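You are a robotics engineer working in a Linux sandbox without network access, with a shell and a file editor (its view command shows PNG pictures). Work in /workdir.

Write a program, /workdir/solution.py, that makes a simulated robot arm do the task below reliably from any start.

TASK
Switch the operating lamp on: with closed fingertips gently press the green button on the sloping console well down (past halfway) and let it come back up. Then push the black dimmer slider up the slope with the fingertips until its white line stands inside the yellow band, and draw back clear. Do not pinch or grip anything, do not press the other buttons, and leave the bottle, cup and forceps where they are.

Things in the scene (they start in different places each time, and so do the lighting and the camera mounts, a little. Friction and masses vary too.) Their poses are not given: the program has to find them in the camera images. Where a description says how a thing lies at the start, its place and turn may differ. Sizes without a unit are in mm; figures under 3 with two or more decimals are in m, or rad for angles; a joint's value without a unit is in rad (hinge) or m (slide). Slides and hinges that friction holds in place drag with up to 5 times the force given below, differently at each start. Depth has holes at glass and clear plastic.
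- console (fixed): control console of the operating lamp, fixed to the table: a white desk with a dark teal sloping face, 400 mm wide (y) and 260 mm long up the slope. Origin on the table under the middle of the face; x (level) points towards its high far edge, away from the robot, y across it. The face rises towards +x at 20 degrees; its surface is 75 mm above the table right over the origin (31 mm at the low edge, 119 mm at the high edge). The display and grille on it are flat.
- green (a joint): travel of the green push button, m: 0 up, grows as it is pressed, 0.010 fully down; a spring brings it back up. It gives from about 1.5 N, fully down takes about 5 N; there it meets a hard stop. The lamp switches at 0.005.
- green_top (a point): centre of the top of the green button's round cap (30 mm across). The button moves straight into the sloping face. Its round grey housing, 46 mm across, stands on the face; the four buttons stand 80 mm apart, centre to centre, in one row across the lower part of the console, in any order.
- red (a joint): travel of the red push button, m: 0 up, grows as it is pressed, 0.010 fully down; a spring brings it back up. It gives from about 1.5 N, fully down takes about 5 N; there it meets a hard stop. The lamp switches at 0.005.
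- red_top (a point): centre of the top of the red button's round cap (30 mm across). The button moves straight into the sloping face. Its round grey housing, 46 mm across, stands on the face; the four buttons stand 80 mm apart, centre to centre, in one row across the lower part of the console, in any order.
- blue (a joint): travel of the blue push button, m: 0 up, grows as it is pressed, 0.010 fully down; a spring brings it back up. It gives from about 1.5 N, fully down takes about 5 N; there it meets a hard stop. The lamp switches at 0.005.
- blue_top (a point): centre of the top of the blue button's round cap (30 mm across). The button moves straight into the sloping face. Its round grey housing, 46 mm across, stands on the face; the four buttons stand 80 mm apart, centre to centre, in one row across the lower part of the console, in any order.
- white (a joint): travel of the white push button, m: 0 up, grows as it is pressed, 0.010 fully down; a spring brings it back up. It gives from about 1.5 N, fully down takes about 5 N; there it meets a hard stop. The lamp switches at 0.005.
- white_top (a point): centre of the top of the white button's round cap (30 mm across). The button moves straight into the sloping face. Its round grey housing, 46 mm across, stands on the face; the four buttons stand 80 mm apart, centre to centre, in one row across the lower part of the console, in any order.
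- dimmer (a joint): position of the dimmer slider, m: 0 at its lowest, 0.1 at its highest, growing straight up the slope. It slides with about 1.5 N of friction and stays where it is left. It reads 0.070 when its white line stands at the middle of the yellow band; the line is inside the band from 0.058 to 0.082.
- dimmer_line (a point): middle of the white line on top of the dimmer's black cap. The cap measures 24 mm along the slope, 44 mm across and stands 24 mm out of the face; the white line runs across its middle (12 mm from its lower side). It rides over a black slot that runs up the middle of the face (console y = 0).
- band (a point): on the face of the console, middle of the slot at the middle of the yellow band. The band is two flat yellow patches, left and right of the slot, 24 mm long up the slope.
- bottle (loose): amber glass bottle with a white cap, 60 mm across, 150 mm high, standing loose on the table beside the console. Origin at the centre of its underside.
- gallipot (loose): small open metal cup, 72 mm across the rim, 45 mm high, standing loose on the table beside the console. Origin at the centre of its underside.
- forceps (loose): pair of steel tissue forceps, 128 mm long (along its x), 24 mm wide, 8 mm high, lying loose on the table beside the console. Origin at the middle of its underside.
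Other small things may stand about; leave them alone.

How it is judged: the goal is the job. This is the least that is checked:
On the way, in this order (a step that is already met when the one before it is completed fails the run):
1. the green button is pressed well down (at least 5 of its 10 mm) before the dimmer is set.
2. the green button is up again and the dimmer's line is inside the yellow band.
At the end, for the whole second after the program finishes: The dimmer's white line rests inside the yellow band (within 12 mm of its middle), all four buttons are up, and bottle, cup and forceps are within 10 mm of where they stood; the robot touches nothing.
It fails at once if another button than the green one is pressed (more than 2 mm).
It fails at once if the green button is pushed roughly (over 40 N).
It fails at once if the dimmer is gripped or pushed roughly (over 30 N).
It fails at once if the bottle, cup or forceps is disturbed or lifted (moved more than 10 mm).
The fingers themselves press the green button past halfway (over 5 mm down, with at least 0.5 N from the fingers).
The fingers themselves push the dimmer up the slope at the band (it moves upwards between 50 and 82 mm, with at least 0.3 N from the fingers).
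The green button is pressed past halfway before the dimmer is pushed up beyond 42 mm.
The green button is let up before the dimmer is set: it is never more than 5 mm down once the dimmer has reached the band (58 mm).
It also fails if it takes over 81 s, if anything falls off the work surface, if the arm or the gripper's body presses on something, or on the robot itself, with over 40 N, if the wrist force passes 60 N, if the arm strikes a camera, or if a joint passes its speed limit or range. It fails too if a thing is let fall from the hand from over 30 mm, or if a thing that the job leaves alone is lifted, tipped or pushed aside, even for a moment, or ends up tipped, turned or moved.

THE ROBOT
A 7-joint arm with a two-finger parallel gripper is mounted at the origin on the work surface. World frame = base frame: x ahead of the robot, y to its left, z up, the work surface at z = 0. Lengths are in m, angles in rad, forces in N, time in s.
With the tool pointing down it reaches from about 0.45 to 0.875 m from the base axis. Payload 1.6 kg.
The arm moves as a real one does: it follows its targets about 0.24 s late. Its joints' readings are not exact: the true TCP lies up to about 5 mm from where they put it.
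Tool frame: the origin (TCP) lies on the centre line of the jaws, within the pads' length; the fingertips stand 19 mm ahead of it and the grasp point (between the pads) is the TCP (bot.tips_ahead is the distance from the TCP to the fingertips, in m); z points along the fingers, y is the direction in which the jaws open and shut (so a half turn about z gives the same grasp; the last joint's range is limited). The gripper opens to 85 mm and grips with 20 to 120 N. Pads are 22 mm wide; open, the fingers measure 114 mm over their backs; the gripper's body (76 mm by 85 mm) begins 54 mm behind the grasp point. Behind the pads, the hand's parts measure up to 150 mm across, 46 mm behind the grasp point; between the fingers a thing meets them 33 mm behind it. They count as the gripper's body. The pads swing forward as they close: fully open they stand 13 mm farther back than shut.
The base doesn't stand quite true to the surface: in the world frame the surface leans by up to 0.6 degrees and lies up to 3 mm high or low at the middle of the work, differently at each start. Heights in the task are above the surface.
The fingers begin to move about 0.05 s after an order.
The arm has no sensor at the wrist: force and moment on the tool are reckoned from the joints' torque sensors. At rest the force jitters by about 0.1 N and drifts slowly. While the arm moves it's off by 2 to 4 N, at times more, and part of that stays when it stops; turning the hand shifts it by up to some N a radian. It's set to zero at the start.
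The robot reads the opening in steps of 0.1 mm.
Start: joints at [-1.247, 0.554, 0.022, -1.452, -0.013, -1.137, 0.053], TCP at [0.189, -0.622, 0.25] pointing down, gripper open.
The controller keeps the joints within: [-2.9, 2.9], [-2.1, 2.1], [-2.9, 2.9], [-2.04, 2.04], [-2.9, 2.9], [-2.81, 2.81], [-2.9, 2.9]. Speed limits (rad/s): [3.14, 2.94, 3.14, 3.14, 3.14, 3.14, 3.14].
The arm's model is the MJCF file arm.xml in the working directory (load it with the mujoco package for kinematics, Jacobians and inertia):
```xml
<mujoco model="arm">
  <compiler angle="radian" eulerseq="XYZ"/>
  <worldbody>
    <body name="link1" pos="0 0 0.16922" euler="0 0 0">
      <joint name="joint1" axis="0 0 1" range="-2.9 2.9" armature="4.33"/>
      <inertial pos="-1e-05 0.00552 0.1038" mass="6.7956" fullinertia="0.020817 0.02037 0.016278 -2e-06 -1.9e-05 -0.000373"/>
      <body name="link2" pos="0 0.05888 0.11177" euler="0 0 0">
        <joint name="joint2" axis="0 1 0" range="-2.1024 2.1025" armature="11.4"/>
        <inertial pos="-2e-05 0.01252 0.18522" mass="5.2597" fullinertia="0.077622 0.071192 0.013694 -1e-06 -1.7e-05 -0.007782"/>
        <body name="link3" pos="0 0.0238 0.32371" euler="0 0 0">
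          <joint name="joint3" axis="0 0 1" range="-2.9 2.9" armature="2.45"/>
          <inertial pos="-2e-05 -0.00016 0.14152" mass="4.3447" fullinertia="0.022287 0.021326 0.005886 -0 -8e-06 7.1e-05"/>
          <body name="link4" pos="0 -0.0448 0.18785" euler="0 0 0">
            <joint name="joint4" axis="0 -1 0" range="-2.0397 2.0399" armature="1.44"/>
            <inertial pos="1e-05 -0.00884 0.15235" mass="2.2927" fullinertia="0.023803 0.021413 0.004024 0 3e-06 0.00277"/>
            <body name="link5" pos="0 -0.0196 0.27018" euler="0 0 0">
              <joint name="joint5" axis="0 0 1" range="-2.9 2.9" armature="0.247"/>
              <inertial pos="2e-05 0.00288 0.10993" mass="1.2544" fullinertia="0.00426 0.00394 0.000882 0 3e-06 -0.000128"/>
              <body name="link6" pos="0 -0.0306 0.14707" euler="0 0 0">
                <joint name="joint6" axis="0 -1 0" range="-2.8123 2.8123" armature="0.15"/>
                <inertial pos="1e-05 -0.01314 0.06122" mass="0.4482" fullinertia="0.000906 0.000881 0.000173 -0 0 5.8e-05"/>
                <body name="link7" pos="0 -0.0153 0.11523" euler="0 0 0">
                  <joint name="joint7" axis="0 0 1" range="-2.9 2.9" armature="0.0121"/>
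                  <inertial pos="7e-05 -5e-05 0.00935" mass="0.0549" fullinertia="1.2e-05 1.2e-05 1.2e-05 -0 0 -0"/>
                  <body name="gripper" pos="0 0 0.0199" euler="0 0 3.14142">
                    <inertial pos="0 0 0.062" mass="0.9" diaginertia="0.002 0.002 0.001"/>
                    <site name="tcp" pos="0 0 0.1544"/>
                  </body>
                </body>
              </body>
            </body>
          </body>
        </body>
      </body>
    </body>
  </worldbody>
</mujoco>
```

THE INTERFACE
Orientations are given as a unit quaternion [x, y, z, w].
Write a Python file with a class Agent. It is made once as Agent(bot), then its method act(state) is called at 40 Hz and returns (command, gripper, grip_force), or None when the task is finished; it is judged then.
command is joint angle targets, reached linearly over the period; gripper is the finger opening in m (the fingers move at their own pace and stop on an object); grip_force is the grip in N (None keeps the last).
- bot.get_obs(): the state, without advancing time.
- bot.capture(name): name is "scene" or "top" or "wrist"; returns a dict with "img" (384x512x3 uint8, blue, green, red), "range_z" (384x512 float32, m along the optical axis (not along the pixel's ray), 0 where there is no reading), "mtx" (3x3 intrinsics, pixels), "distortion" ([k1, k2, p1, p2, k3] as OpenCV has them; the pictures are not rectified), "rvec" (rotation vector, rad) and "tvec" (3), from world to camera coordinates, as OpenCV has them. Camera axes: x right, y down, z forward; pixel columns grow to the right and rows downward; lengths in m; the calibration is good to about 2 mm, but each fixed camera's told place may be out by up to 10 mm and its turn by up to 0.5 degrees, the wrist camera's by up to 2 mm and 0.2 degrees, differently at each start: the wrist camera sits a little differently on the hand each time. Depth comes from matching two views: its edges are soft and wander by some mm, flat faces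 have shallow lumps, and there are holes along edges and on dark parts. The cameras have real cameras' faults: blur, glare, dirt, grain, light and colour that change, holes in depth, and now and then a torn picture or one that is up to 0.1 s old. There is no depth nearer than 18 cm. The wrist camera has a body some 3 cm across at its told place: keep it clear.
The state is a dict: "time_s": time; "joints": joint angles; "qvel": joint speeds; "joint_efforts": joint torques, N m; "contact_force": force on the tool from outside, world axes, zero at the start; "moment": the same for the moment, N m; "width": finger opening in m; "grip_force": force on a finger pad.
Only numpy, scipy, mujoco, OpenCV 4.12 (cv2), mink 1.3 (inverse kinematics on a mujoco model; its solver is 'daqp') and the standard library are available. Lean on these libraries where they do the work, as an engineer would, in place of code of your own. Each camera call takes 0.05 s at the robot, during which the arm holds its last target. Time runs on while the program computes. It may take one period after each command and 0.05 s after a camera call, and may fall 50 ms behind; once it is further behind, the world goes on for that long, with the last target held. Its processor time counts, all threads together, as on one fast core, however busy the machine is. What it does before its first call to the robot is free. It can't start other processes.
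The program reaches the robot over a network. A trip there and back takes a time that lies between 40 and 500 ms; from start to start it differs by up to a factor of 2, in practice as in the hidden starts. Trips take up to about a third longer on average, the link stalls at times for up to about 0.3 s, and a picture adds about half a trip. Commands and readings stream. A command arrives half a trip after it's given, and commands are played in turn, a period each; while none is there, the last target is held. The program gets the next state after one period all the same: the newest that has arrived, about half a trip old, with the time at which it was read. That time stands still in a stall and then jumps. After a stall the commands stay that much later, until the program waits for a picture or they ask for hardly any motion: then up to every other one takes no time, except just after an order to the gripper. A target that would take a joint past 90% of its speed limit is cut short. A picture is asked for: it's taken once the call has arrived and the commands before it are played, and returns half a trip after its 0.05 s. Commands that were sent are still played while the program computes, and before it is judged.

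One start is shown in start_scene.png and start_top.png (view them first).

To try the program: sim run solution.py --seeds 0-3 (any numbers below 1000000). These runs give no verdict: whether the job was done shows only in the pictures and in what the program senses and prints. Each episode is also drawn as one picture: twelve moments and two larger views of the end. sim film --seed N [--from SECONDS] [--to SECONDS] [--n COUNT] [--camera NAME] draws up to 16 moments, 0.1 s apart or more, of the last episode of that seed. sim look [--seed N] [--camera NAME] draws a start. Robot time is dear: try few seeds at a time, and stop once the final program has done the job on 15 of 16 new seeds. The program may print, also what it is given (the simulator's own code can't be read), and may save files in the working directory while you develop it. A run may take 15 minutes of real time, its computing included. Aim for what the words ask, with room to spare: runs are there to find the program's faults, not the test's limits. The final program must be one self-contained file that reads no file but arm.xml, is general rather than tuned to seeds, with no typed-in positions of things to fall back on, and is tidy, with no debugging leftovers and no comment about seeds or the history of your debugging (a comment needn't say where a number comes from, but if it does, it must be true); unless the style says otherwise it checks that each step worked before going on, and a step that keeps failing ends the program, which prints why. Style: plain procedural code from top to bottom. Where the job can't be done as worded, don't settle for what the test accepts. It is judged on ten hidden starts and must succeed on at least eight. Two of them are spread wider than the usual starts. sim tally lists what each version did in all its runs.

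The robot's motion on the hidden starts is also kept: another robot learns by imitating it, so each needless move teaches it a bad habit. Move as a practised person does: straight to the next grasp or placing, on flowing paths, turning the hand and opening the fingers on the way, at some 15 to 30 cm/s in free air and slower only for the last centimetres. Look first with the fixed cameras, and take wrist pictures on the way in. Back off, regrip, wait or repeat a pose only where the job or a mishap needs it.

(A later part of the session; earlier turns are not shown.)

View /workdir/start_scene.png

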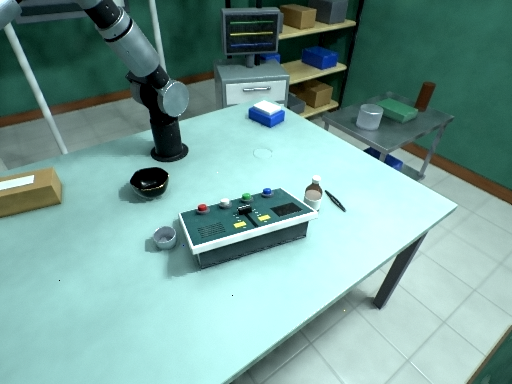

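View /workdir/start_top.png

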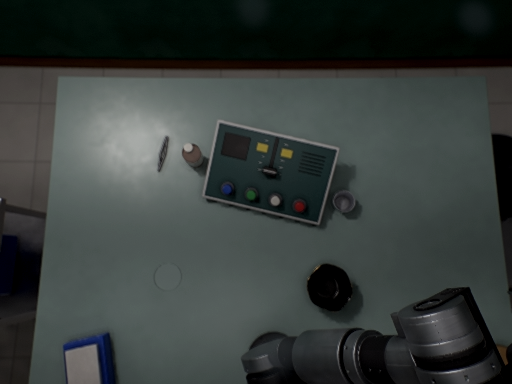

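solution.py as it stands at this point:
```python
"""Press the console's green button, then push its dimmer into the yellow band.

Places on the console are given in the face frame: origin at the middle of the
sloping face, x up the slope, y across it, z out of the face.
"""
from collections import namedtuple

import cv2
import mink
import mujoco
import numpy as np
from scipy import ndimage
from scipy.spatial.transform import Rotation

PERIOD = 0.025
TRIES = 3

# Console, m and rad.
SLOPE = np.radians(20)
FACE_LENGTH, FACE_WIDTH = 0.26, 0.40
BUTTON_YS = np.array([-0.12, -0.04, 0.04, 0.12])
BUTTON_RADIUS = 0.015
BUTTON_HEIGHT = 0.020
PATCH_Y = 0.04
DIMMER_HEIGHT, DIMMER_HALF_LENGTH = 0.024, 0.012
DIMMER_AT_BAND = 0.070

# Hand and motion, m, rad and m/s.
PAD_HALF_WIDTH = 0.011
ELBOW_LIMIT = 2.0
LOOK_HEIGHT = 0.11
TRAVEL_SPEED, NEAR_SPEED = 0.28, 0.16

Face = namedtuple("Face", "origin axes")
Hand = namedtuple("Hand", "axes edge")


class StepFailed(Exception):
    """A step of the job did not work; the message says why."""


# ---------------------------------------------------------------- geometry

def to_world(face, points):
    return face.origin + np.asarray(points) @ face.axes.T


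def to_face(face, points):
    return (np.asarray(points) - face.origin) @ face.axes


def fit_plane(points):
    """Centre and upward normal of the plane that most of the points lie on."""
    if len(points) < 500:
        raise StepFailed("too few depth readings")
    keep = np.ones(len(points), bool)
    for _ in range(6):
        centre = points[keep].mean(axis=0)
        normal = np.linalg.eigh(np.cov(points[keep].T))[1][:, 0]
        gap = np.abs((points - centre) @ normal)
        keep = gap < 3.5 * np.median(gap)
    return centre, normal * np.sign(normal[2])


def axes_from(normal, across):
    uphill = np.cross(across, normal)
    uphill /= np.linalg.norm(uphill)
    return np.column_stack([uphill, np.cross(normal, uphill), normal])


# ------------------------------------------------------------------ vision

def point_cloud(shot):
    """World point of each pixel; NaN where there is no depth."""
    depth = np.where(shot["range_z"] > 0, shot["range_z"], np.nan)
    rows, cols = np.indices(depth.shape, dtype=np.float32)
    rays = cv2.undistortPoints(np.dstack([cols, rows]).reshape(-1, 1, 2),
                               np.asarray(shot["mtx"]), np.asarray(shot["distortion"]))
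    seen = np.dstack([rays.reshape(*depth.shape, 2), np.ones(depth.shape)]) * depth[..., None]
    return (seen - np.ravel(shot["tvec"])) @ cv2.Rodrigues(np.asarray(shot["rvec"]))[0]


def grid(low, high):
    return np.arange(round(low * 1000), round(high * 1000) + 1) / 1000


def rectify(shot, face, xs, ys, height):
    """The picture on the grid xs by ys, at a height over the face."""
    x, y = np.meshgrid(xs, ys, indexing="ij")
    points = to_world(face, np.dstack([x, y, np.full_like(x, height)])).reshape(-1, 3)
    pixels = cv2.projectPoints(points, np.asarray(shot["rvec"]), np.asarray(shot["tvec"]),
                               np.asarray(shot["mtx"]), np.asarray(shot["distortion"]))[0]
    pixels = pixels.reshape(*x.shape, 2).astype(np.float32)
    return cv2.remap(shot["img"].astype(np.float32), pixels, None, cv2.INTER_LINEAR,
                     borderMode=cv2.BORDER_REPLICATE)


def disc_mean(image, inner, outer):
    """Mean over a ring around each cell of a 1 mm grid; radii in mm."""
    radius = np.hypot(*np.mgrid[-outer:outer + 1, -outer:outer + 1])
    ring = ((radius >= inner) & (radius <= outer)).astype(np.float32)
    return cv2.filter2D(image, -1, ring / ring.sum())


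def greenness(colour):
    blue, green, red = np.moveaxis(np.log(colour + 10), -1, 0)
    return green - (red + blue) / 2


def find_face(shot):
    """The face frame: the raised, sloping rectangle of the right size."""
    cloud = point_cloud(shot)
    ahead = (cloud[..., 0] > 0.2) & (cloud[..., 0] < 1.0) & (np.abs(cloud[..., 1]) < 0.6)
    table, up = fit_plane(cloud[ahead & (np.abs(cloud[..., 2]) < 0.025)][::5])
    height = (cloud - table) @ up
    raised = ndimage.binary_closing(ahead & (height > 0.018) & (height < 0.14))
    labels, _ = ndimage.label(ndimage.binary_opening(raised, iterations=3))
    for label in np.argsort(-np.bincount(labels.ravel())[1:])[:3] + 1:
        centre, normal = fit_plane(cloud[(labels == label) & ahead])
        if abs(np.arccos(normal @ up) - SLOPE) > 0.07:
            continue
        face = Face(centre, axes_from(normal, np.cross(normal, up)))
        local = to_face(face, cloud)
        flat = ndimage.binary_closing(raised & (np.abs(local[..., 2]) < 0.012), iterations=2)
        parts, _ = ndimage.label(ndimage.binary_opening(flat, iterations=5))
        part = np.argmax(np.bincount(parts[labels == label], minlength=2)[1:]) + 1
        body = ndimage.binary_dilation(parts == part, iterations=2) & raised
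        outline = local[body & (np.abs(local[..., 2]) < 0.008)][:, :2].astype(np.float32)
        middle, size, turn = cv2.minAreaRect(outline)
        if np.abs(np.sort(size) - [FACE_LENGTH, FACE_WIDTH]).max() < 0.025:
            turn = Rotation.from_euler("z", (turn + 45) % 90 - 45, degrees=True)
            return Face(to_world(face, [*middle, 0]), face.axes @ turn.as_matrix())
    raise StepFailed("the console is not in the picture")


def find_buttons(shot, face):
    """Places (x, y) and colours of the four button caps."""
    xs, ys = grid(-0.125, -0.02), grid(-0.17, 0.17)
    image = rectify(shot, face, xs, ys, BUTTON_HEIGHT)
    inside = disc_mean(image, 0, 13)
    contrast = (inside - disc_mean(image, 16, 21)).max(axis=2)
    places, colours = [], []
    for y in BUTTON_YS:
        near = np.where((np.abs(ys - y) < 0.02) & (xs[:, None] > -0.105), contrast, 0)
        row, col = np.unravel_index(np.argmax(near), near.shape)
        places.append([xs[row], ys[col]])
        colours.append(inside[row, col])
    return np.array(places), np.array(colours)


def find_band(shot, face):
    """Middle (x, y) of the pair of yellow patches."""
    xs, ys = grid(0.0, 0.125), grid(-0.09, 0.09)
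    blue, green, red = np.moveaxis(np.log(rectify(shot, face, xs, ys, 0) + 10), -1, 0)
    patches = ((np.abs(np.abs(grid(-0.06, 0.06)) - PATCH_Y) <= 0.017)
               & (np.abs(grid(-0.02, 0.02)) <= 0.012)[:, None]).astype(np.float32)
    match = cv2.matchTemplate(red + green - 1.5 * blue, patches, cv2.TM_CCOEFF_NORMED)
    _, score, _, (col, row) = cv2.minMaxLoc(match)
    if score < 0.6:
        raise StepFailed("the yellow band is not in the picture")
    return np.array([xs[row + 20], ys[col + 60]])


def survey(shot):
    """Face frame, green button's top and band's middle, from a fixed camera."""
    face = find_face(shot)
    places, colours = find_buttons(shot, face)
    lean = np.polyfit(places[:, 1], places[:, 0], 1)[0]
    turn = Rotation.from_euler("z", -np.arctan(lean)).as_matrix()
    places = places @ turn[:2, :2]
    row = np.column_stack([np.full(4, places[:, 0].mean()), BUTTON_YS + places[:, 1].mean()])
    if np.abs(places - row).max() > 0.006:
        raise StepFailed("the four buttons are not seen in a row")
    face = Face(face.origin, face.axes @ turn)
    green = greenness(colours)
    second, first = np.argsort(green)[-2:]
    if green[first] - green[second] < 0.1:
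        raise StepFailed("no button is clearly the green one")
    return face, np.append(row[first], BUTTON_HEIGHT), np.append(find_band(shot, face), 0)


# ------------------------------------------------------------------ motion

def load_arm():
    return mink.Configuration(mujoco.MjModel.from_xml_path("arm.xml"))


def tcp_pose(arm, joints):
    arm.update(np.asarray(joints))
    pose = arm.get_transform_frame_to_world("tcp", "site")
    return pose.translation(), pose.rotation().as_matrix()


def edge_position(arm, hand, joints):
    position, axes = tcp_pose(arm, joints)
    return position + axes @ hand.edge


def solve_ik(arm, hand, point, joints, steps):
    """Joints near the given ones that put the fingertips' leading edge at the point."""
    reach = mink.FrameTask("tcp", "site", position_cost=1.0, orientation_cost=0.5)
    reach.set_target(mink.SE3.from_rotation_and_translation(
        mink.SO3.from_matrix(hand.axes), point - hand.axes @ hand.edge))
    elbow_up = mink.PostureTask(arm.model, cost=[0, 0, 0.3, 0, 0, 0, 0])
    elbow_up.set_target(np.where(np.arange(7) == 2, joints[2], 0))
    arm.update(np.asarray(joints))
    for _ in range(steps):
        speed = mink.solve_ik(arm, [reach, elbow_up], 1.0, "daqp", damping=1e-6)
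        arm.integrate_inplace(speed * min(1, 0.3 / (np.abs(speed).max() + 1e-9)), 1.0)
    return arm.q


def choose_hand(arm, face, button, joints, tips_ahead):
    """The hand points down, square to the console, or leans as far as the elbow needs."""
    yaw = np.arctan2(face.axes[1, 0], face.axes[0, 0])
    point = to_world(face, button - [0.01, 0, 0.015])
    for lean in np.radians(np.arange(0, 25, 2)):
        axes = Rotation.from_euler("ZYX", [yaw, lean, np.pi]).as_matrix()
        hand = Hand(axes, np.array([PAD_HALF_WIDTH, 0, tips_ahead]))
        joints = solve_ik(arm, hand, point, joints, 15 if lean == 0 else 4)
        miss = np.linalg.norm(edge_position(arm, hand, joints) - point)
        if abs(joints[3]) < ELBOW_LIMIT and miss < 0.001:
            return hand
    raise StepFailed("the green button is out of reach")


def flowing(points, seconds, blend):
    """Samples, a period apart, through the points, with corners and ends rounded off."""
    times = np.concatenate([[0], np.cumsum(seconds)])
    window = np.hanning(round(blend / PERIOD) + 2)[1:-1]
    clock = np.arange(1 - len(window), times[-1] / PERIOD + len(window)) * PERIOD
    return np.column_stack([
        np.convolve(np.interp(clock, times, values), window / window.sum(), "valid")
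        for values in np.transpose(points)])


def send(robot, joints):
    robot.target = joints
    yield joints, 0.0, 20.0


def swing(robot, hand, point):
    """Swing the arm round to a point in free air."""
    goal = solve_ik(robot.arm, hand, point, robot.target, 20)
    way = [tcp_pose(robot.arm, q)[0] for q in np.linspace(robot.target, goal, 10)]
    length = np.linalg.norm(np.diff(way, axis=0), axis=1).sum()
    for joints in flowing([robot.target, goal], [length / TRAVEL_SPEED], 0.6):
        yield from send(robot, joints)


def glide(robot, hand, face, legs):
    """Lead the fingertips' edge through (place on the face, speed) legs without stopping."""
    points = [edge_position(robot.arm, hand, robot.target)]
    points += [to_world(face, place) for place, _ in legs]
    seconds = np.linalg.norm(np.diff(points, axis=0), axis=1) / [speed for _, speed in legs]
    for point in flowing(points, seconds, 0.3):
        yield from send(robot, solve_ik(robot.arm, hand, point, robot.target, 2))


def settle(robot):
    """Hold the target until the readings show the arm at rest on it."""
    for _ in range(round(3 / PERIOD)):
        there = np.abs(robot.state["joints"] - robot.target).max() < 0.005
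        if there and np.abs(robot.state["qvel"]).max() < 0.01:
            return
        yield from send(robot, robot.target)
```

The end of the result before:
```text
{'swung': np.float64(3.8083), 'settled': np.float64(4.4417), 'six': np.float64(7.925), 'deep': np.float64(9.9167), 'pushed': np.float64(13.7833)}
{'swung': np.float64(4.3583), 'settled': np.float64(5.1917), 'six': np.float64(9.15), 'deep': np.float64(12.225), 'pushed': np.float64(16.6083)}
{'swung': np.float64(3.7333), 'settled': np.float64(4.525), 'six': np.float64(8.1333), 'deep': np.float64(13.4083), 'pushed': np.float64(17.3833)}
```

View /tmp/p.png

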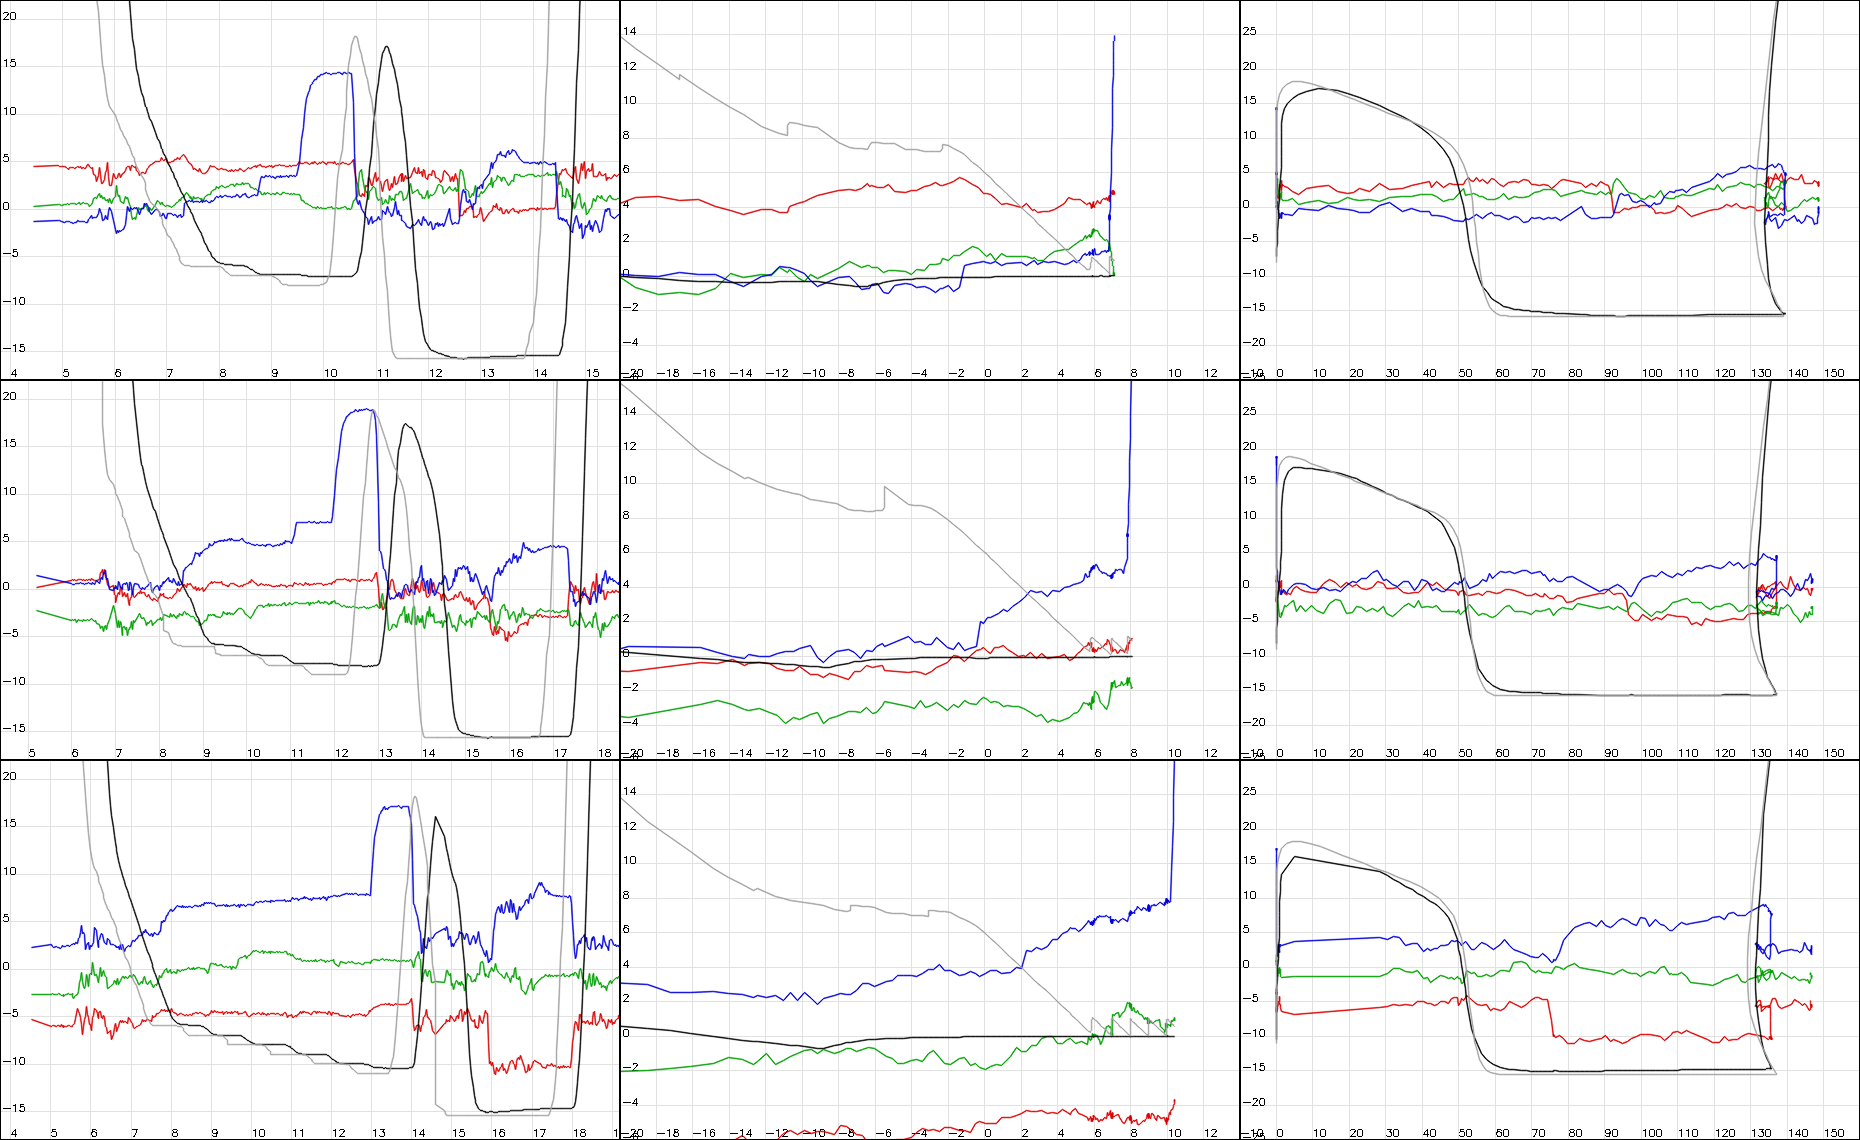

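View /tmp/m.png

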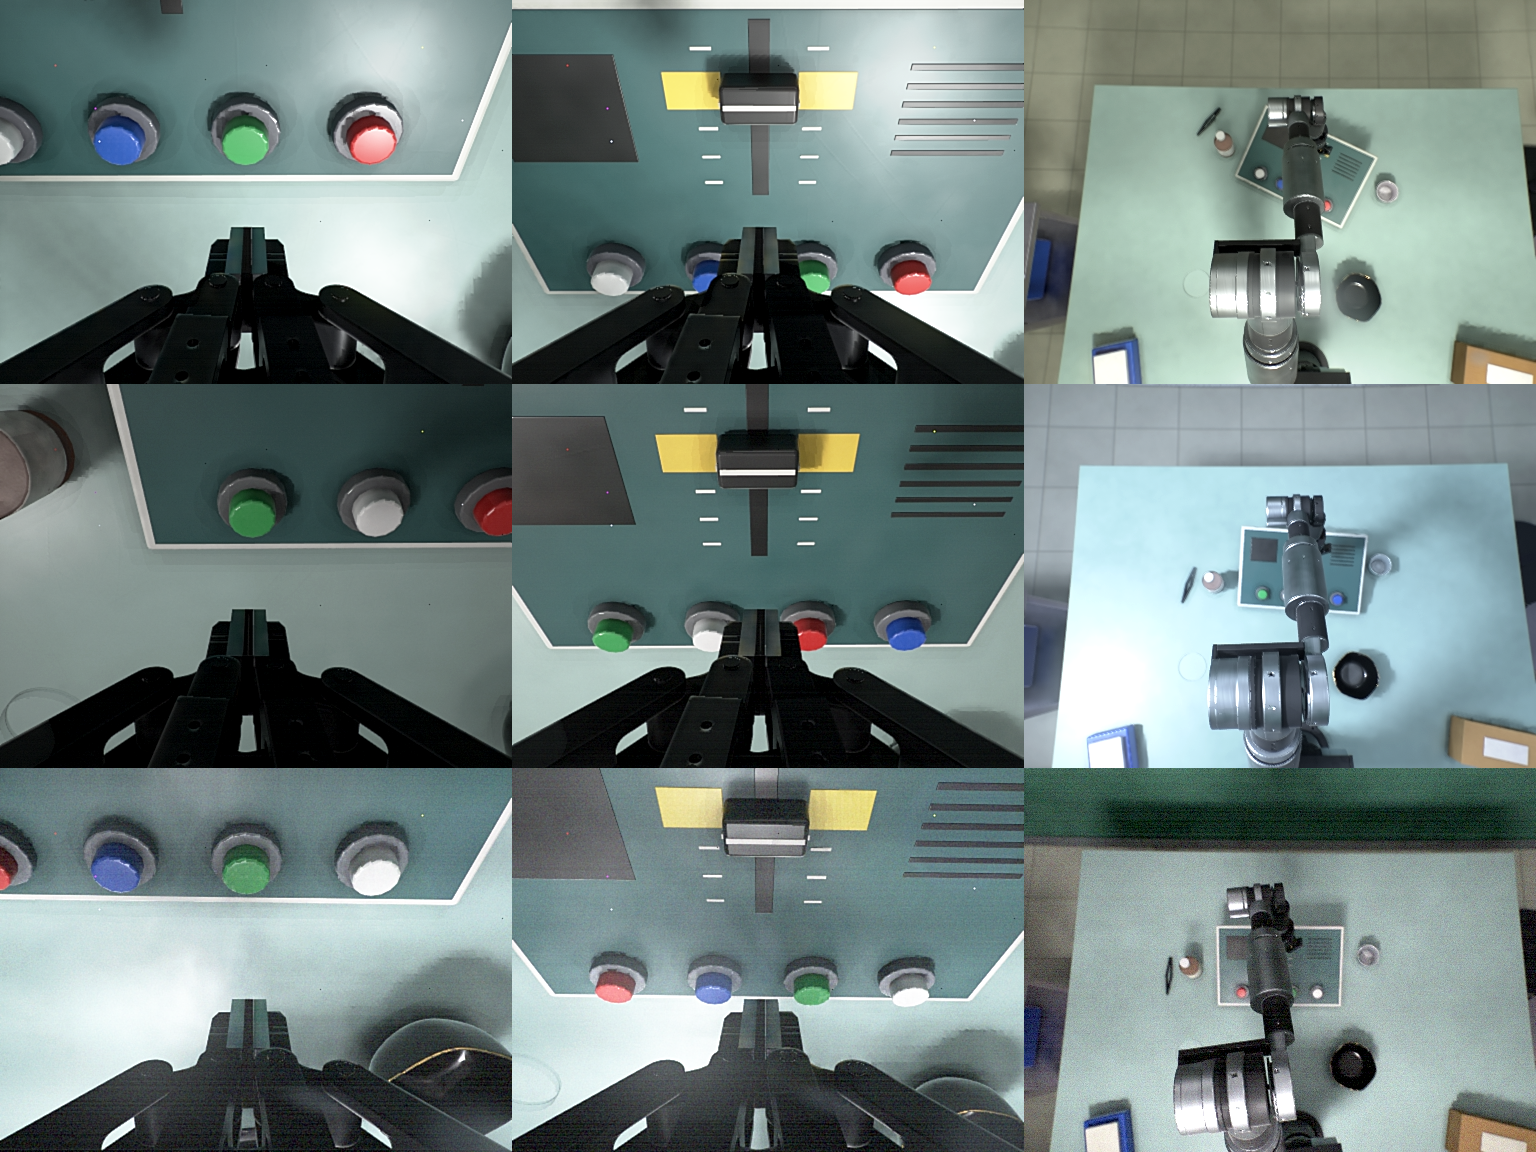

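```bash
cd /workdir; cat > an4.py <<'E'
from solution import *
import pickle,sys
np.set_printoptions(precision=2,suppress=True,linewidth=200)
arm=load_arm()
for f in sys.argv[1:]:
    D=pickle.load(open(f,'rb'));face=Face(*D['face']);hand=Hand(*D['hand']);b=D['b'];mk=dict(D['marks'])
    L=D['log'][mk['settled']:mk['six']]
    t=np.array([s['time_s'] for s,_ in L]);d=-np.array([to_face(face,edge_position(arm,hand,s['joints']))-b for s,_ in L])[:,2]*1e3
    F=np.array([s['contact_force']@face.axes[:,2] for s,_ in L]);k=(d>-7)&(d<4)
    print(t[k]);print(d[k]);print(F[k])
    loc=to_face(face,point_cloud(D['shots'][1][1])).reshape(-1,3)-b;r=np.linalg.norm(loc[:,:2],axis=1)
    print('profile',np.array([np.median(loc[(r>a)&(r<a+.002)&(abs(loc[:,0])<.006),2]) for a in np.arange(0,.034,.002)])*1e3)
    print('up profile',np.array([np.median(loc[(r>a)&(r<a+.002)&(abs(loc[:,1])<.005)&(loc[:,0]>0),2]) for a in np.arange(0,.034,.002)])*1e3)
    L=D['log'][mk['swung']:mk['settled']];print('qvel',np.array([abs(s['qvel']).max()*100 for s,_ in L]))
E
python3 an4.py data/p2410* data/p2411* data/p2409*; sim film --seed 4 --from 7 --to 11 --n 8 --camera wrist
```

```text
[6.88 6.9  6.91 6.92 6.94 6.97 6.99 7.02 7.07 7.09 7.12 7.15 7.17 7.2  7.22 7.23 7.23 7.26 7.28 7.31 7.33 7.38 7.4  7.42 7.44 7.46 7.48 7.51 7.53 7.6  7.62 7.65 7.66 7.67 7.7  7.72 7.75]
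[-6.75 -6.42 -6.31 -6.2  -5.88 -5.57 -5.26 -4.95 -4.33 -4.02 -3.72 -3.31 -3.01 -2.7  -2.4  -2.3  -2.3  -2.   -1.69 -1.39 -1.11 -0.65 -0.37 -0.08  0.11  0.3   0.6   0.9   1.2   2.01  2.31  2.62  2.72
  2.92  3.22  3.52  3.81]
[-0.78 -0.7  -0.7  -0.49 -0.42 -0.96 -1.01 -0.52 -0.44 -0.46 -0.65 -0.58 -0.7  -0.93 -0.72 -0.68 -0.68 -0.53 -0.86 -0.64  0.63  0.77  0.81  0.87  0.81  0.76  0.89  0.63  0.76  0.78  0.65  0.88  0.91
  0.71  0.89  0.82  0.88]
profile [ -0.17   0.11  -0.04  -0.01   0.1   -0.13  -0.33  -7.03 -13.86 -14.24 -14.78 -19.19 -25.57 -25.56 -25.42 -25.4  -25.55]
up profile [ -0.1    0.08   0.05   0.1    0.26   0.28  -0.12  -5.44 -13.68 -13.68 -13.84 -18.67 -25.03 -25.29 -25.12 -25.31 -25.04]
qvel [46.09 45.88 45.88 45.14 44.01 42.86 41.23 37.17 37.17 37.17 37.17 37.17 37.17 37.17 37.17 16.8  16.8  14.65 12.2   9.78  7.8   3.12  2.1   2.03  1.58  1.21]
[8.   8.03 8.05 8.07 8.09 8.1  8.1  8.1  8.1  8.1  8.21 8.23 8.26 8.28 8.31 8.33 8.38 8.41 8.43 8.46 8.48 8.53 8.55 8.57 8.6  8.62 8.65 8.68 8.7  8.72 8.75 8.78 8.8  8.81 8.83 8.86 8.88 8.91 8.93]
[-6.81 -6.48 -6.16 -5.94 -5.62 -5.51 -5.51 -5.51 -5.51 -5.51 -4.15 -3.85 -3.54 -3.23 -2.93 -2.62 -2.02 -1.71 -1.41 -1.12 -0.84 -0.44 -0.24 -0.06  0.13  0.32  0.53  0.76  1.01  1.27  1.55  1.84  2.13
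  2.23  2.53  2.83  3.13  3.43  3.73]
[-0.14  0.33  0.3   0.55  0.77  0.6   0.6   0.6   0.6   0.6   1.18  0.82  0.88  0.71  0.69  1.11  0.49  0.39  0.78  0.33  0.46  0.58  1.99  1.91  2.24  2.24  2.36  2.48  2.73  2.58  2.87  3.13  3.38
  3.47  3.8   3.69  3.74  3.46  3.81]
profile [ -0.09  -0.1    0.02   0.04  -0.04  -0.19  -1.    -9.84 -14.38 -14.31 -14.86 -22.42 -25.94 -25.85 -25.78 -25.68 -25.57]
up profile [  0.03   0.1    0.02   0.11   0.06  -0.27  -3.11 -10.37 -14.32 -14.28 -17.09 -23.91 -24.97 -24.98 -25.05 -24.98 -25.07]
qvel [47.79 47.96 47.95 47.91 47.68 47.49 47.38 46.55 45.97 45.15 43.58 40.   37.65 35.24 32.69 29.62 27.55 27.55 27.55 25.31 21.99 18.84 15.71 13.24 10.72  5.23  4.16  3.28  2.47  2.47  2.47  1.94  1.64
  1.17  1.03]
[7.03 7.05 7.08 7.12 7.15 7.17 7.2  7.23 7.26 7.28 7.31 7.31 7.33 7.36 7.38 7.41 7.45 7.47 7.5  7.53 7.54 7.57 7.59 7.62 7.64 7.68 7.71 7.73 7.76 7.78 7.81 7.83 7.86 7.88 7.91]
[-6.68 -6.35 -6.03 -5.39 -5.07 -4.76 -4.44 -4.03 -3.72 -3.41 -3.11 -3.11 -2.8  -2.5  -2.19 -1.89 -1.39 -1.08 -0.78 -0.48 -0.28  0.03  0.33  0.63  0.93  1.43  1.73  2.03  2.3   2.58  2.86  3.14  3.42
  3.71  3.99]
[3.05 3.04 2.87 3.2  3.21 3.51 3.55 3.51 3.49 3.63 3.89 3.89 3.88 4.18 3.84 3.79 3.53 3.57 3.73 3.62 3.46 3.62 3.8  3.79 3.62 3.68 3.99 3.91 4.97 4.94 5.15 5.03 5.19 5.62 5.59]
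profile [  0.2   -0.02  -0.07   0.03  -0.03  -0.1   -0.4   -4.76 -14.   -14.43 -14.85 -18.2  -25.84 -25.95 -25.79 -25.45 -25.3 ]
up profile [ -0.07  -0.03  -0.25   0.07   0.32   0.33   0.32   0.1   -0.25  -6.7  -13.74 -13.7  -13.82 -19.49 -24.79 -25.04 -25.09]
qvel [49.15 49.29 49.08 48.97 48.93 48.55 48.29 47.69 46.83 45.42 44.17 40.82 38.46 35.87 32.73 29.92 26.47 23.22 19.9  19.23 16.83 13.88 11.7   9.3   5.23  4.14  3.07  2.54  2.54  1.86  1.26  1.12]
picture: /workdir/pics/part_0_4.png
```

```bash
cd /workdir; python3 - <<'E'
s=open('solution.py').read()
a=s.index('import cv2');b=s.index('class StepFailed')
s=s[:a].replace("from collections import namedtuple\n","from collections import namedtuple\nfrom types import SimpleNamespace\n")+'''import cv2
import mink
import mujoco
import numpy as np
from scipy import ndimage
from scipy.spatial.transform import Rotation

PERIOD = 0.025
TRIES = 3

# The console (m, rad).
SLOPE = np.radians(20)
FACE_LENGTH, FACE_WIDTH = 0.26, 0.40
BUTTON_YS = np.array([-0.12, -0.04, 0.04, 0.12])
BUTTON_HEIGHT = 0.0256      # top of a cap over the face
BUTTON_SEEN_AT = 0.022      # height of the middle of a cap's visible top and side
PATCH_Y = 0.04
DIMMER_HEIGHT, DIMMER_HALF_LENGTH = 0.024, 0.012
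DIMMER_AT_BAND = 0.070

# The hand and its motion (m, rad, m/s).
PAD_HALF_WIDTH = 0.011
ELBOW_LIMIT = 2.0
LOOK_DISTANCE = 0.11
TRAVEL_SPEED, NEAR_SPEED, CLOSE_SPEED, PRESS_SPEED = 0.28, 0.18, 0.07, 0.012

# Pressing (m, N).
FIRST_DEPTH = 0.0055        # below the cap as seen, before the touch has been felt
DEEPEST = 0.014
PRESS_TRAVEL = 0.0073       # beyond the felt touch
TOUCH_STEP, STOP_FORCE = 0.85, 7.5

# Pushing (m, N).
PUSH_HEIGHT = 0.012
LINE_TOLERANCE = 0.008
JAM_FORCE = 20.0

Face = namedtuple("Face", "origin axes")
Hand = namedtuple("Hand", "axes edge")      # edge: the fingertips' uphill edge, tool frame


'''+s[b:]
s=s.replace("image = rectify(shot, face, xs, ys, BUTTON_HEIGHT)","image = rectify(shot, face, xs, ys, BUTTON_SEEN_AT)")
s=s.replace("[FACE_LENGTH, FACE_WIDTH]).max() < 0.025","[FACE_LENGTH, FACE_WIDTH]).max() < 0.035")
s=s.replace('''def grid(low, high):
''','''def grid(low, high):
    """Coordinates 1 mm apart."""
''')
a=s.index('def survey');b=s.index('# ------------------------------------------------------------------ motion')
s=s[:a]+'''def survey(shot):
    """Face frame, tops of the buttons (greenest first) and band, from a fixed camera."""
    face = find_face(shot)
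    places, colours = find_buttons(shot, face)
    skew = stats.siegelslopes(places[:, 0], places[:, 1])[0]
    turn = Rotation.from_euler("z", -np.arctan(skew)).as_matrix()
    places = places @ turn[:2, :2]
    row = np.column_stack([np.zeros(4), BUTTON_YS])
    row += np.median(places - row, axis=0)
    if np.sum(np.linalg.norm(places - row, axis=1) < 0.005) < 3:
        raise StepFailed("the buttons are not seen in a row")
    face = Face(face.origin, face.axes @ turn)
    tops = np.column_stack([row, np.full(4, BUTTON_HEIGHT)])
    return face, tops[np.argsort(-greenness(colours))], find_band(shot, face)


def refit_face(cloud, face):
    """The face frame laid onto the surface that the wrist camera measures."""
    x, y, z = np.moveaxis(to_face(face, cloud), -1, 0)
    centre, normal = fit_plane(cloud[(np.abs(x) < 0.11) & (np.abs(y) < 0.18) & (np.abs(z) < 0.03)][::7])
    if normal @ face.axes[:, 2] < np.cos(0.06):
        raise StepFailed("the console's face does not slope as expected")
    origin = face.origin + normal * (normal @ (centre - face.origin))
    return Face(origin, axes_from(normal, face.axes[:, 1]))


def cap_height(cloud, face, button):
    """Measured height of a button's top over the face; None if it is hidden."""
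    local = to_face(face, cloud).reshape(-1, 3)
    heights = local[np.linalg.norm(local[:, :2] - button[:2], axis=1) < 0.009, 2]
    heights = heights[np.abs(heights - BUTTON_HEIGHT) < 0.02]
    return np.median(heights) if len(heights) > 60 else None


def aim_at_button(shot, face, button):
    """The face frame, shifted to put the button where the wrist camera sees a green cap."""
    cloud = point_cloud(shot)
    face = refit_face(cloud, face)
    offsets = grid(-0.055, 0.055)
    green = greenness(rectify(shot, face, button[0] + offsets, button[1] + offsets, BUTTON_SEEN_AT))
    inside = disc_mean(green, 0, 14)
    contrast = (inside - disc_mean(green, 18, 23))[20:-20, 20:-20]
    row, col = np.add(np.unravel_index(np.argmax(contrast), contrast.shape), 20)
    if contrast.max() < 0.12 or inside[row, col] < 0.15:
        raise StepFailed("the wrist camera sees no green button")
    face = Face(to_world(face, [offsets[row], offsets[col], 0]), face.axes)
    height = cap_height(cloud, face, button)
    if height is not None and abs(height - BUTTON_HEIGHT) > 0.004:
        raise StepFailed("the green button does not stand up as it should")
    return face


def read_console(shot, face, button):
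    """How far the dimmer's line is above the band's middle, and the button's height."""
    cloud = point_cloud(shot)
    face = refit_face(cloud, face)
    band = find_band(shot, face)
    offsets = grid(-0.09, 0.04)
    image = rectify(shot, face, band[0] + offsets, band[1] + grid(-0.016, 0.016), DIMMER_HEIGHT)
    light = ndimage.uniform_filter1d(np.median(image.min(axis=2), axis=1), 3)
    ridge = light[5:-5] - np.maximum(light[:-10], light[10:])
    if ridge.max() < 15:
        raise StepFailed("the dimmer's white line is not in the picture")
    return offsets[np.argmax(ridge) + 5], cap_height(cloud, face, button)


def look(robot, camera, read, *known):
    """What `read` makes of a picture; a picture it can't use is taken again."""
    for _ in range(TRIES):
        try:
            return read(robot.bot.capture(camera), *known)
        except StepFailed as error:
            fault = error
    raise fault


'''+s[b:]
s=s.replace("from scipy import ndimage\n","from scipy import ndimage, stats\n")
s=s.replace('''def load_arm():
    return mink.Configuration(mujoco.MjModel.from_xml_path("arm.xml"))


''','')
s=s.replace("elbow_up","keep_swivel")
a=s.index('def send(')
s=s[:a]+'''def send(robot, joints):
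    """One period's command, with the fingers closed."""
    robot.target = joints
    yield joints, 0.0, 20.0


def swing(robot, hand, point):
    """Swing the arm round to a point in free air."""
    goal = solve_ik(robot.arm, hand, point, robot.target, 20)
    way = [tcp_pose(robot.arm, q)[0] for q in np.linspace(robot.target, goal, 10)]
    length = np.linalg.norm(np.diff(way, axis=0), axis=1).sum()
    seconds = max(length / TRAVEL_SPEED, np.abs(goal - robot.target).max())
    for joints in flowing([robot.target, goal], [seconds], 0.6):
        yield from send(robot, joints)


def glide(robot, hand, face, legs):
    """Lead the fingertips' edge through (place on the face, speed) legs without stopping."""
    points = [edge_position(robot.arm, hand, robot.target)]
    points += [to_world(face, place) for place, _ in legs]
    seconds = np.linalg.norm(np.diff(points, axis=0), axis=1) / [speed for _, speed in legs]
    for point in flowing(points, seconds, 0.3):
        yield from send(robot, solve_ik(robot.arm, hand, point, robot.target, 2))


def arrive(robot, speed):
    """Hold the target until the readings show the arm there, its joints slower than speed."""
    for _ in range(round(3 / PERIOD)):
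        there = np.abs(robot.state["joints"] - robot.target).max() < 0.004 + 0.2 * speed
        if there and np.abs(robot.state["qvel"]).max() < speed:
            return
        yield from send(robot, robot.target)
    raise StepFailed("the arm does not reach its target")


def viewpoint(hand, face, place):
    """Where the fingertips stand for a wrist picture of a place, in the face frame."""
    return place - LOOK_DISTANCE * hand.axes[:, 2] @ face.axes


def edge_on_face(robot, hand, face, joints):
    return to_face(face, edge_position(robot.arm, hand, joints))


# --------------------------------------------------------------------- job

def reach_green(robot, face, buttons):
    """Bring the hand over the greenest button, or the next if that proves not to be green."""
    for button in buttons[:2]:
        hand = choose_hand(robot.arm, face, button, robot.target, robot.bot.tips_ahead)
        yield from swing(robot, hand, to_world(face, viewpoint(hand, face, button)))
        yield from arrive(robot, 0.025)
        try:
            return hand, look(robot, "wrist", aim_at_button, face, button), button
        except StepFailed as error:
            fault = error
    raise fault


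def felt_touch(depths, forces):
    """Depth of the first jump in force that the button's preloaded spring would give."""
    for i in range(3, len(forces) - 2):
        sharp = forces[i] - forces[i - 1] > TOUCH_STEP / 2
        lasting = np.mean(forces[i:i + 3]) - np.mean(forces[i - 3:i]) > TOUCH_STEP
        depth = (depths[i - 1] + depths[i]) / 2
        if sharp and lasting and abs(depth) < 0.005:
            return depth
    return None


def press(robot, hand, face, button):
    """Press the button by feel; True once it is well down."""
    depths, forces = [], []

    def feel():
        depth = button[2] - edge_on_face(robot, hand, face, robot.state["joints"])[2]
        if depth > -0.008 and (not depths or depth != depths[-1]):
            depths.append(depth)
            forces.append(robot.state["contact_force"] @ face.axes[:, 2])
        return bool(forces) and forces[-1] - np.median(forces[:8]) > STOP_FORCE

    for command in glide(robot, hand, face, [(button + [0, 0, 0.028], NEAR_SPEED),
                                             (button + [0, 0, 0.011], CLOSE_SPEED),
                                             (button - [0, 0, FIRST_DEPTH], PRESS_SPEED)]):
        if feel():
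            break
        yield command

    ordered = button[2] - edge_on_face(robot, hand, face, robot.target)[2]
    for _ in range(round(10 / PERIOD)):
        if feel():
            return depths[-1] > 0.003
        touch = felt_touch(depths, forces)
        depth = depths[-1] if depths else -np.inf
        # The target never leads the readings by much, which bounds the force at the hard stop.
        if touch is None:
            goal = min(DEEPEST, depth + 0.001)
        elif depth - touch < PRESS_TRAVEL - 0.001:
            goal = min(touch + PRESS_TRAVEL, depth + 0.0025)
        else:
            return True
        ordered += np.clip(goal - ordered, 0, PRESS_SPEED * PERIOD)
        point = to_world(face, button - [0, 0, ordered])
        yield from send(robot, solve_ik(robot.arm, hand, point, robot.target, 2))
    return False


def press_green(robot, hand, face, button):
    """Press the button; after a miss, look again. Returns the face frame last used."""
    for attempt in range(TRIES):
        if attempt:
            face = look(robot, "wrist", aim_at_button, face, button)
        if (yield from press(robot, hand, face, button)):
            return face
        yield from glide(robot, hand, face, [(button + [0, 0, 0.015], CLOSE_SPEED),
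                                             (viewpoint(hand, face, button), NEAR_SPEED)])
        yield from arrive(robot, 0.025)
    raise StepFailed("the green button was not felt to go down")


def push(robot, hand, face, lead_in, line_from, line_to):
    """Come down below the dimmer's cap, push its line to line_to (x, y), and draw back."""
    # The fingers lean uphill of the face's normal, so their side meets the cap's top edge.
    along, _, out = -hand.axes[:, 2] @ face.axes
    behind = DIMMER_HALF_LENGTH + (DIMMER_HEIGHT - PUSH_HEIGHT) * along / out
    start = np.array([line_from - behind - 0.010, line_to[1], PUSH_HEIGHT])
    end = np.array([line_to[0] - behind, line_to[1], PUSH_HEIGHT])
    free_force = None
    for command in glide(robot, hand, face, lead_in + [(start + [-0.012, 0, 0.025], NEAR_SPEED),
                                                       (start, 0.1),
                                                       (end - [0.01, 0, 0], CLOSE_SPEED),
                                                       (end, 0.04)]):
        height = edge_on_face(robot, hand, face, robot.state["joints"])[2]
        if height > BUTTON_HEIGHT + 0.005:
            free_force = robot.state["contact_force"]
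        elif free_force is not None:
            if np.linalg.norm(robot.state["contact_force"] - free_force) > JAM_FORCE:
                break
        yield command
    else:
        yield from arrive(robot, 0.06)
    here = edge_on_face(robot, hand, face, robot.target)
    yield from glide(robot, hand, face, [(here + [-0.004, 0, 0.012], CLOSE_SPEED),
                                         (viewpoint(hand, face, end), NEAR_SPEED)])
    yield from arrive(robot, 0.04)


def set_dimmer(robot, hand, face, button, band):
    """Let the button up, push the dimmer to the band and check both from above."""
    lead_in = [(button + [0, 0, 0.018], 0.1)]
    line, aim = band[0] - DIMMER_AT_BAND, band[0]
    for _ in range(TRIES):
        yield from push(robot, hand, face, lead_in, line, [aim, band[1]])
        error, height = look(robot, "wrist", read_console, face, button)
        if height is not None and height < BUTTON_HEIGHT - 0.004:
            raise StepFailed("the green button has not come back up")
        if error > DIMMER_HALF_LENGTH:
            raise StepFailed("the dimmer went past the band")
        if error > -LINE_TOLERANCE:
            return error
        lead_in, line, aim = [], band[0] + error, aim + min(-error, LINE_TOLERANCE)
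    raise StepFailed("the dimmer stays short of the band")


def do_job(robot):
    try:
        face, buttons, band = look(robot, "top", survey)
        hand, face, button = yield from reach_green(robot, face, buttons)
        if robot.state["width"] > 0.005:
            raise StepFailed("the fingers did not close")
        face = yield from press_green(robot, hand, face, button)
        error = yield from set_dimmer(robot, hand, face, button, band)
        print(f"Done: lamp on, dimmer's line {1000 * error:+.0f} mm from the band's middle.")
    except StepFailed as fault:
        print(f"Stopped: {fault}.")


class Agent:
    def __init__(self, bot):
        arm = mink.Configuration(mujoco.MjModel.from_xml_path("arm.xml"))
        self.robot = SimpleNamespace(bot=bot, arm=arm, state=None, target=None)
        self.job = do_job(self.robot)

    def act(self, state):
        self.robot.state = state
        if self.robot.target is None:
            self.robot.target = np.array(state["joints"])
        return next(self.job, None)
'''
s=s.replace("if error > DIMMER_HALF_LENGTH:","if error > BAND_HALF_LENGTH:").replace("PATCH_Y = 0.04\n","PATCH_Y, PATCH_HALF_WIDTH, BAND_HALF_LENGTH = 0.04, 0.017, 0.012\n").replace("- PATCH_Y) <= 0.017)","- PATCH_Y) <= PATCH_HALF_WIDTH)").replace("0.02)) <= 0.012)","0.02)) <= BAND_HALF_LENGTH)")
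open('solution.py','w').write(s)
E
cat > t3.py <<'E'
from solution import *
import pickle,glob,time
np.set_printoptions(precision=4,suppress=True,linewidth=200)
for f in sorted(glob.glob('data/p*.pkl')):
    D=pickle.load(open(f,'rb'));S=[c for _,c,_ in D['shots']]
    face,bs,band=survey(S[0]);t=time.process_time();f2=aim_at_button(S[1],face,bs[0]);t=time.process_time()-t
    print(f,bs[0],band,'vs probe',to_face(f2,to_world(Face(*D['face']),D['b']))-bs[0],t)
    f3=refit_face(point_cloud(S[2]),f2)
    print('  band seen',to_face(f2,to_world(f3,[*find_band(S[2],f3),0])),read_console(S[2],f2,bs[0]))
    for k in (1,2,3):
        try: aim_at_button(S[1],face,bs[k]);print('FALSE GREEN')
        except StepFailed as e: pass
E
python3 t3.py
```

```text
data/p2409_512234.pkl [-0.0835 -0.04    0.0256] [0.074 0.   ] vs probe [-0.0071  0.0008 -0.0002] 0.0382451399999999
  band seen [ 0.069  -0.001   0.0003] (np.float64(-0.003), np.float64(0.02551610102102651))
data/p2410_899249.pkl [-0.08   -0.0396  0.0256] [0.076 0.   ] vs probe [-0.0026 -0.0003 -0.    ] 0.035607560000000094
  band seen [0.073 0.001 0.   ] (np.float64(0.001), np.float64(0.025664267742277813))
data/p2411_55069.pkl [-0.08    0.121   0.0256] [0.076 0.002] vs probe [-0.0026 -0.0005 -0.    ] 0.03557429999999995
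  band seen [ 0.073   0.002  -0.0003] (np.float64(0.002), np.float64(0.025293258462968947))
```

```bash
cd /workdir; sed -i 's/^BUTTON_SEEN_AT = 0.022 /BUTTON_SEEN_AT = 0.019 /; s/Done: lamp on, dimmer.s line/Done: button pressed, line/' solution.py; python3 t3.py
cat > log_tail.py <<'E'

import pickle, os
_A=Agent;_press=press;_ft=felt_touch
D=dict(log=[],shots=[],marks=[])
def felt_touch(d,f):
    D['touch']=_ft(d,f);D['df']=(d,f);return D['touch']
def press(robot,hand,face,button):
    D.update(face=tuple(face),hand=tuple(hand),b=button);i=len(D['log']);D['marks']+=[('swung',i),('settled',i)];t=robot.state['time_s']
    r=yield from _press(robot,hand,face,button)
    D['marks'].append(('deep',len(D['log'])));d,f=D['df']
    print('press',r,'lean %.0f'%np.degrees(np.arccos(-hand.axes[2,2])),'at',to_world(face,button).round(3),'touch',D['touch'] and round(D['touch']*1e3,1),'depth %.1f rise %.1f t %.1f-%.1f'%(d[-1]*1e3,f[-1]-np.median(f[:8]),t,robot.state['time_s']))
    return r
class Bot:
    def __init__(s,b): s.b=b;s.tips_ahead=b.tips_ahead
    def capture(s,n):
        c=s.b.capture(n);D['shots'].append((n,c,None));return c
class Agent(_A):
    def __init__(s,bot):
        D.update(log=[],shots=[],marks=[]);super().__init__(Bot(bot))
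    def act(s,st):
        o=super().act(st);D['log'].append((st,s.robot.target))
        if o is None:
            f=f'data/r{np.random.default_rng().integers(1e6)}.pkl';pickle.dump(D,open(f,'wb'));print(f,[n for n,_,_ in D['shots']])
        return o
E
cat solution.py log_tail.py > logged.py; sim run logged.py --seeds 10-13
```

```text
data/p2409_512234.pkl [-0.0845 -0.04    0.0256] [0.074 0.   ] vs probe [-0.0051 -0.0002 -0.0002] 0.03419385000000008
  band seen [ 0.07   -0.002   0.0003] (np.float64(-0.003), np.float64(0.025546891895110484))
data/p2410_899249.pkl [-0.08   -0.0396  0.0256] [0.076 0.   ] vs probe [-0.0016 -0.0003 -0.    ] 0.03563372000000009
  band seen [0.074 0.001 0.   ] (np.float64(0.001), np.float64(0.025654086882720206))
data/p2411_55069.pkl [-0.08    0.1211  0.0256] [0.076 0.001] vs probe [-0.0008 -0.001  -0.    ] 0.034572590000000014
  band seen [ 0.074   0.001  -0.0003] (np.float64(0.002), np.float64(0.02524850700380496))
seed 10: ran (15.11 s, 0.07 s of it while the program computed)
  peaks (forces smoothed over 0.04 s; joint_speed as a share of its limit): {'wrist_N': 5.76, 'joint_speed': 0.15}
  printed:
    press True lean 10 at [ 0.469 -0.05   0.077] touch 1.4 depth 7.7 rise 4.1 t 4.1-8.4
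    Done: button pressed, line +3 mm from the band's middle.
    data/r704226.pkl ['top', 'wrist', 'wrist']
seed 11: ran (17.04 s, 0.07 s of it while the program computed)
  peaks (forces smoothed over 0.04 s; joint_speed as a share of its limit): {'wrist_N': 5.36, 'joint_speed': 0.15}
  printed:
    press True lean 8 at [0.481 0.129 0.073] touch 2.0 depth 8.4 rise 4.7 t 5.2-10.0
    Done: button pressed, line +0 mm from the band's middle.
    data/r790580.pkl ['top', 'wrist', 'wrist']
seed 12: ran (18.42 s, 0.06 s of it while the program computed)
  peaks (forces smoothed over 0.04 s; joint_speed as a share of its limit): {'wrist_N': 7.96, 'joint_speed': 0.14}
  printed:
    press True lean 0 at [0.521 0.283 0.076] touch 1.1 depth 7.5 rise 4.3 t 6.0-10.7
    Done: button pressed, line -3 mm from the band's middle.
    data/r170572.pkl ['top', 'wrist', 'wrist']
seed 13: ran (14.7 s, 0.07 s of it while the program computed)
  peaks (forces smoothed over 0.04 s; joint_speed as a share of its limit): {'wrist_N': 5.73, 'joint_speed': 0.15}
  printed:
    press True lean 6 at [ 0.488 -0.066  0.077] touch 2.6 depth 8.9 rise 2.6 t 4.0-8.3
    Done: button pressed, line +4 mm from the band's middle.
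    data/r421611.pkl ['top', 'wrist', 'wrist']
seed 10 drawn, picture: /workdir/pics/film_13_10.png
seed 11 drawn, picture: /workdir/pics/film_13_11.png
seed 12 drawn, picture: /workdir/pics/film_13_12.png
seed 13 drawn, picture: /workdir/pics/film_13_13.png
4 run
```

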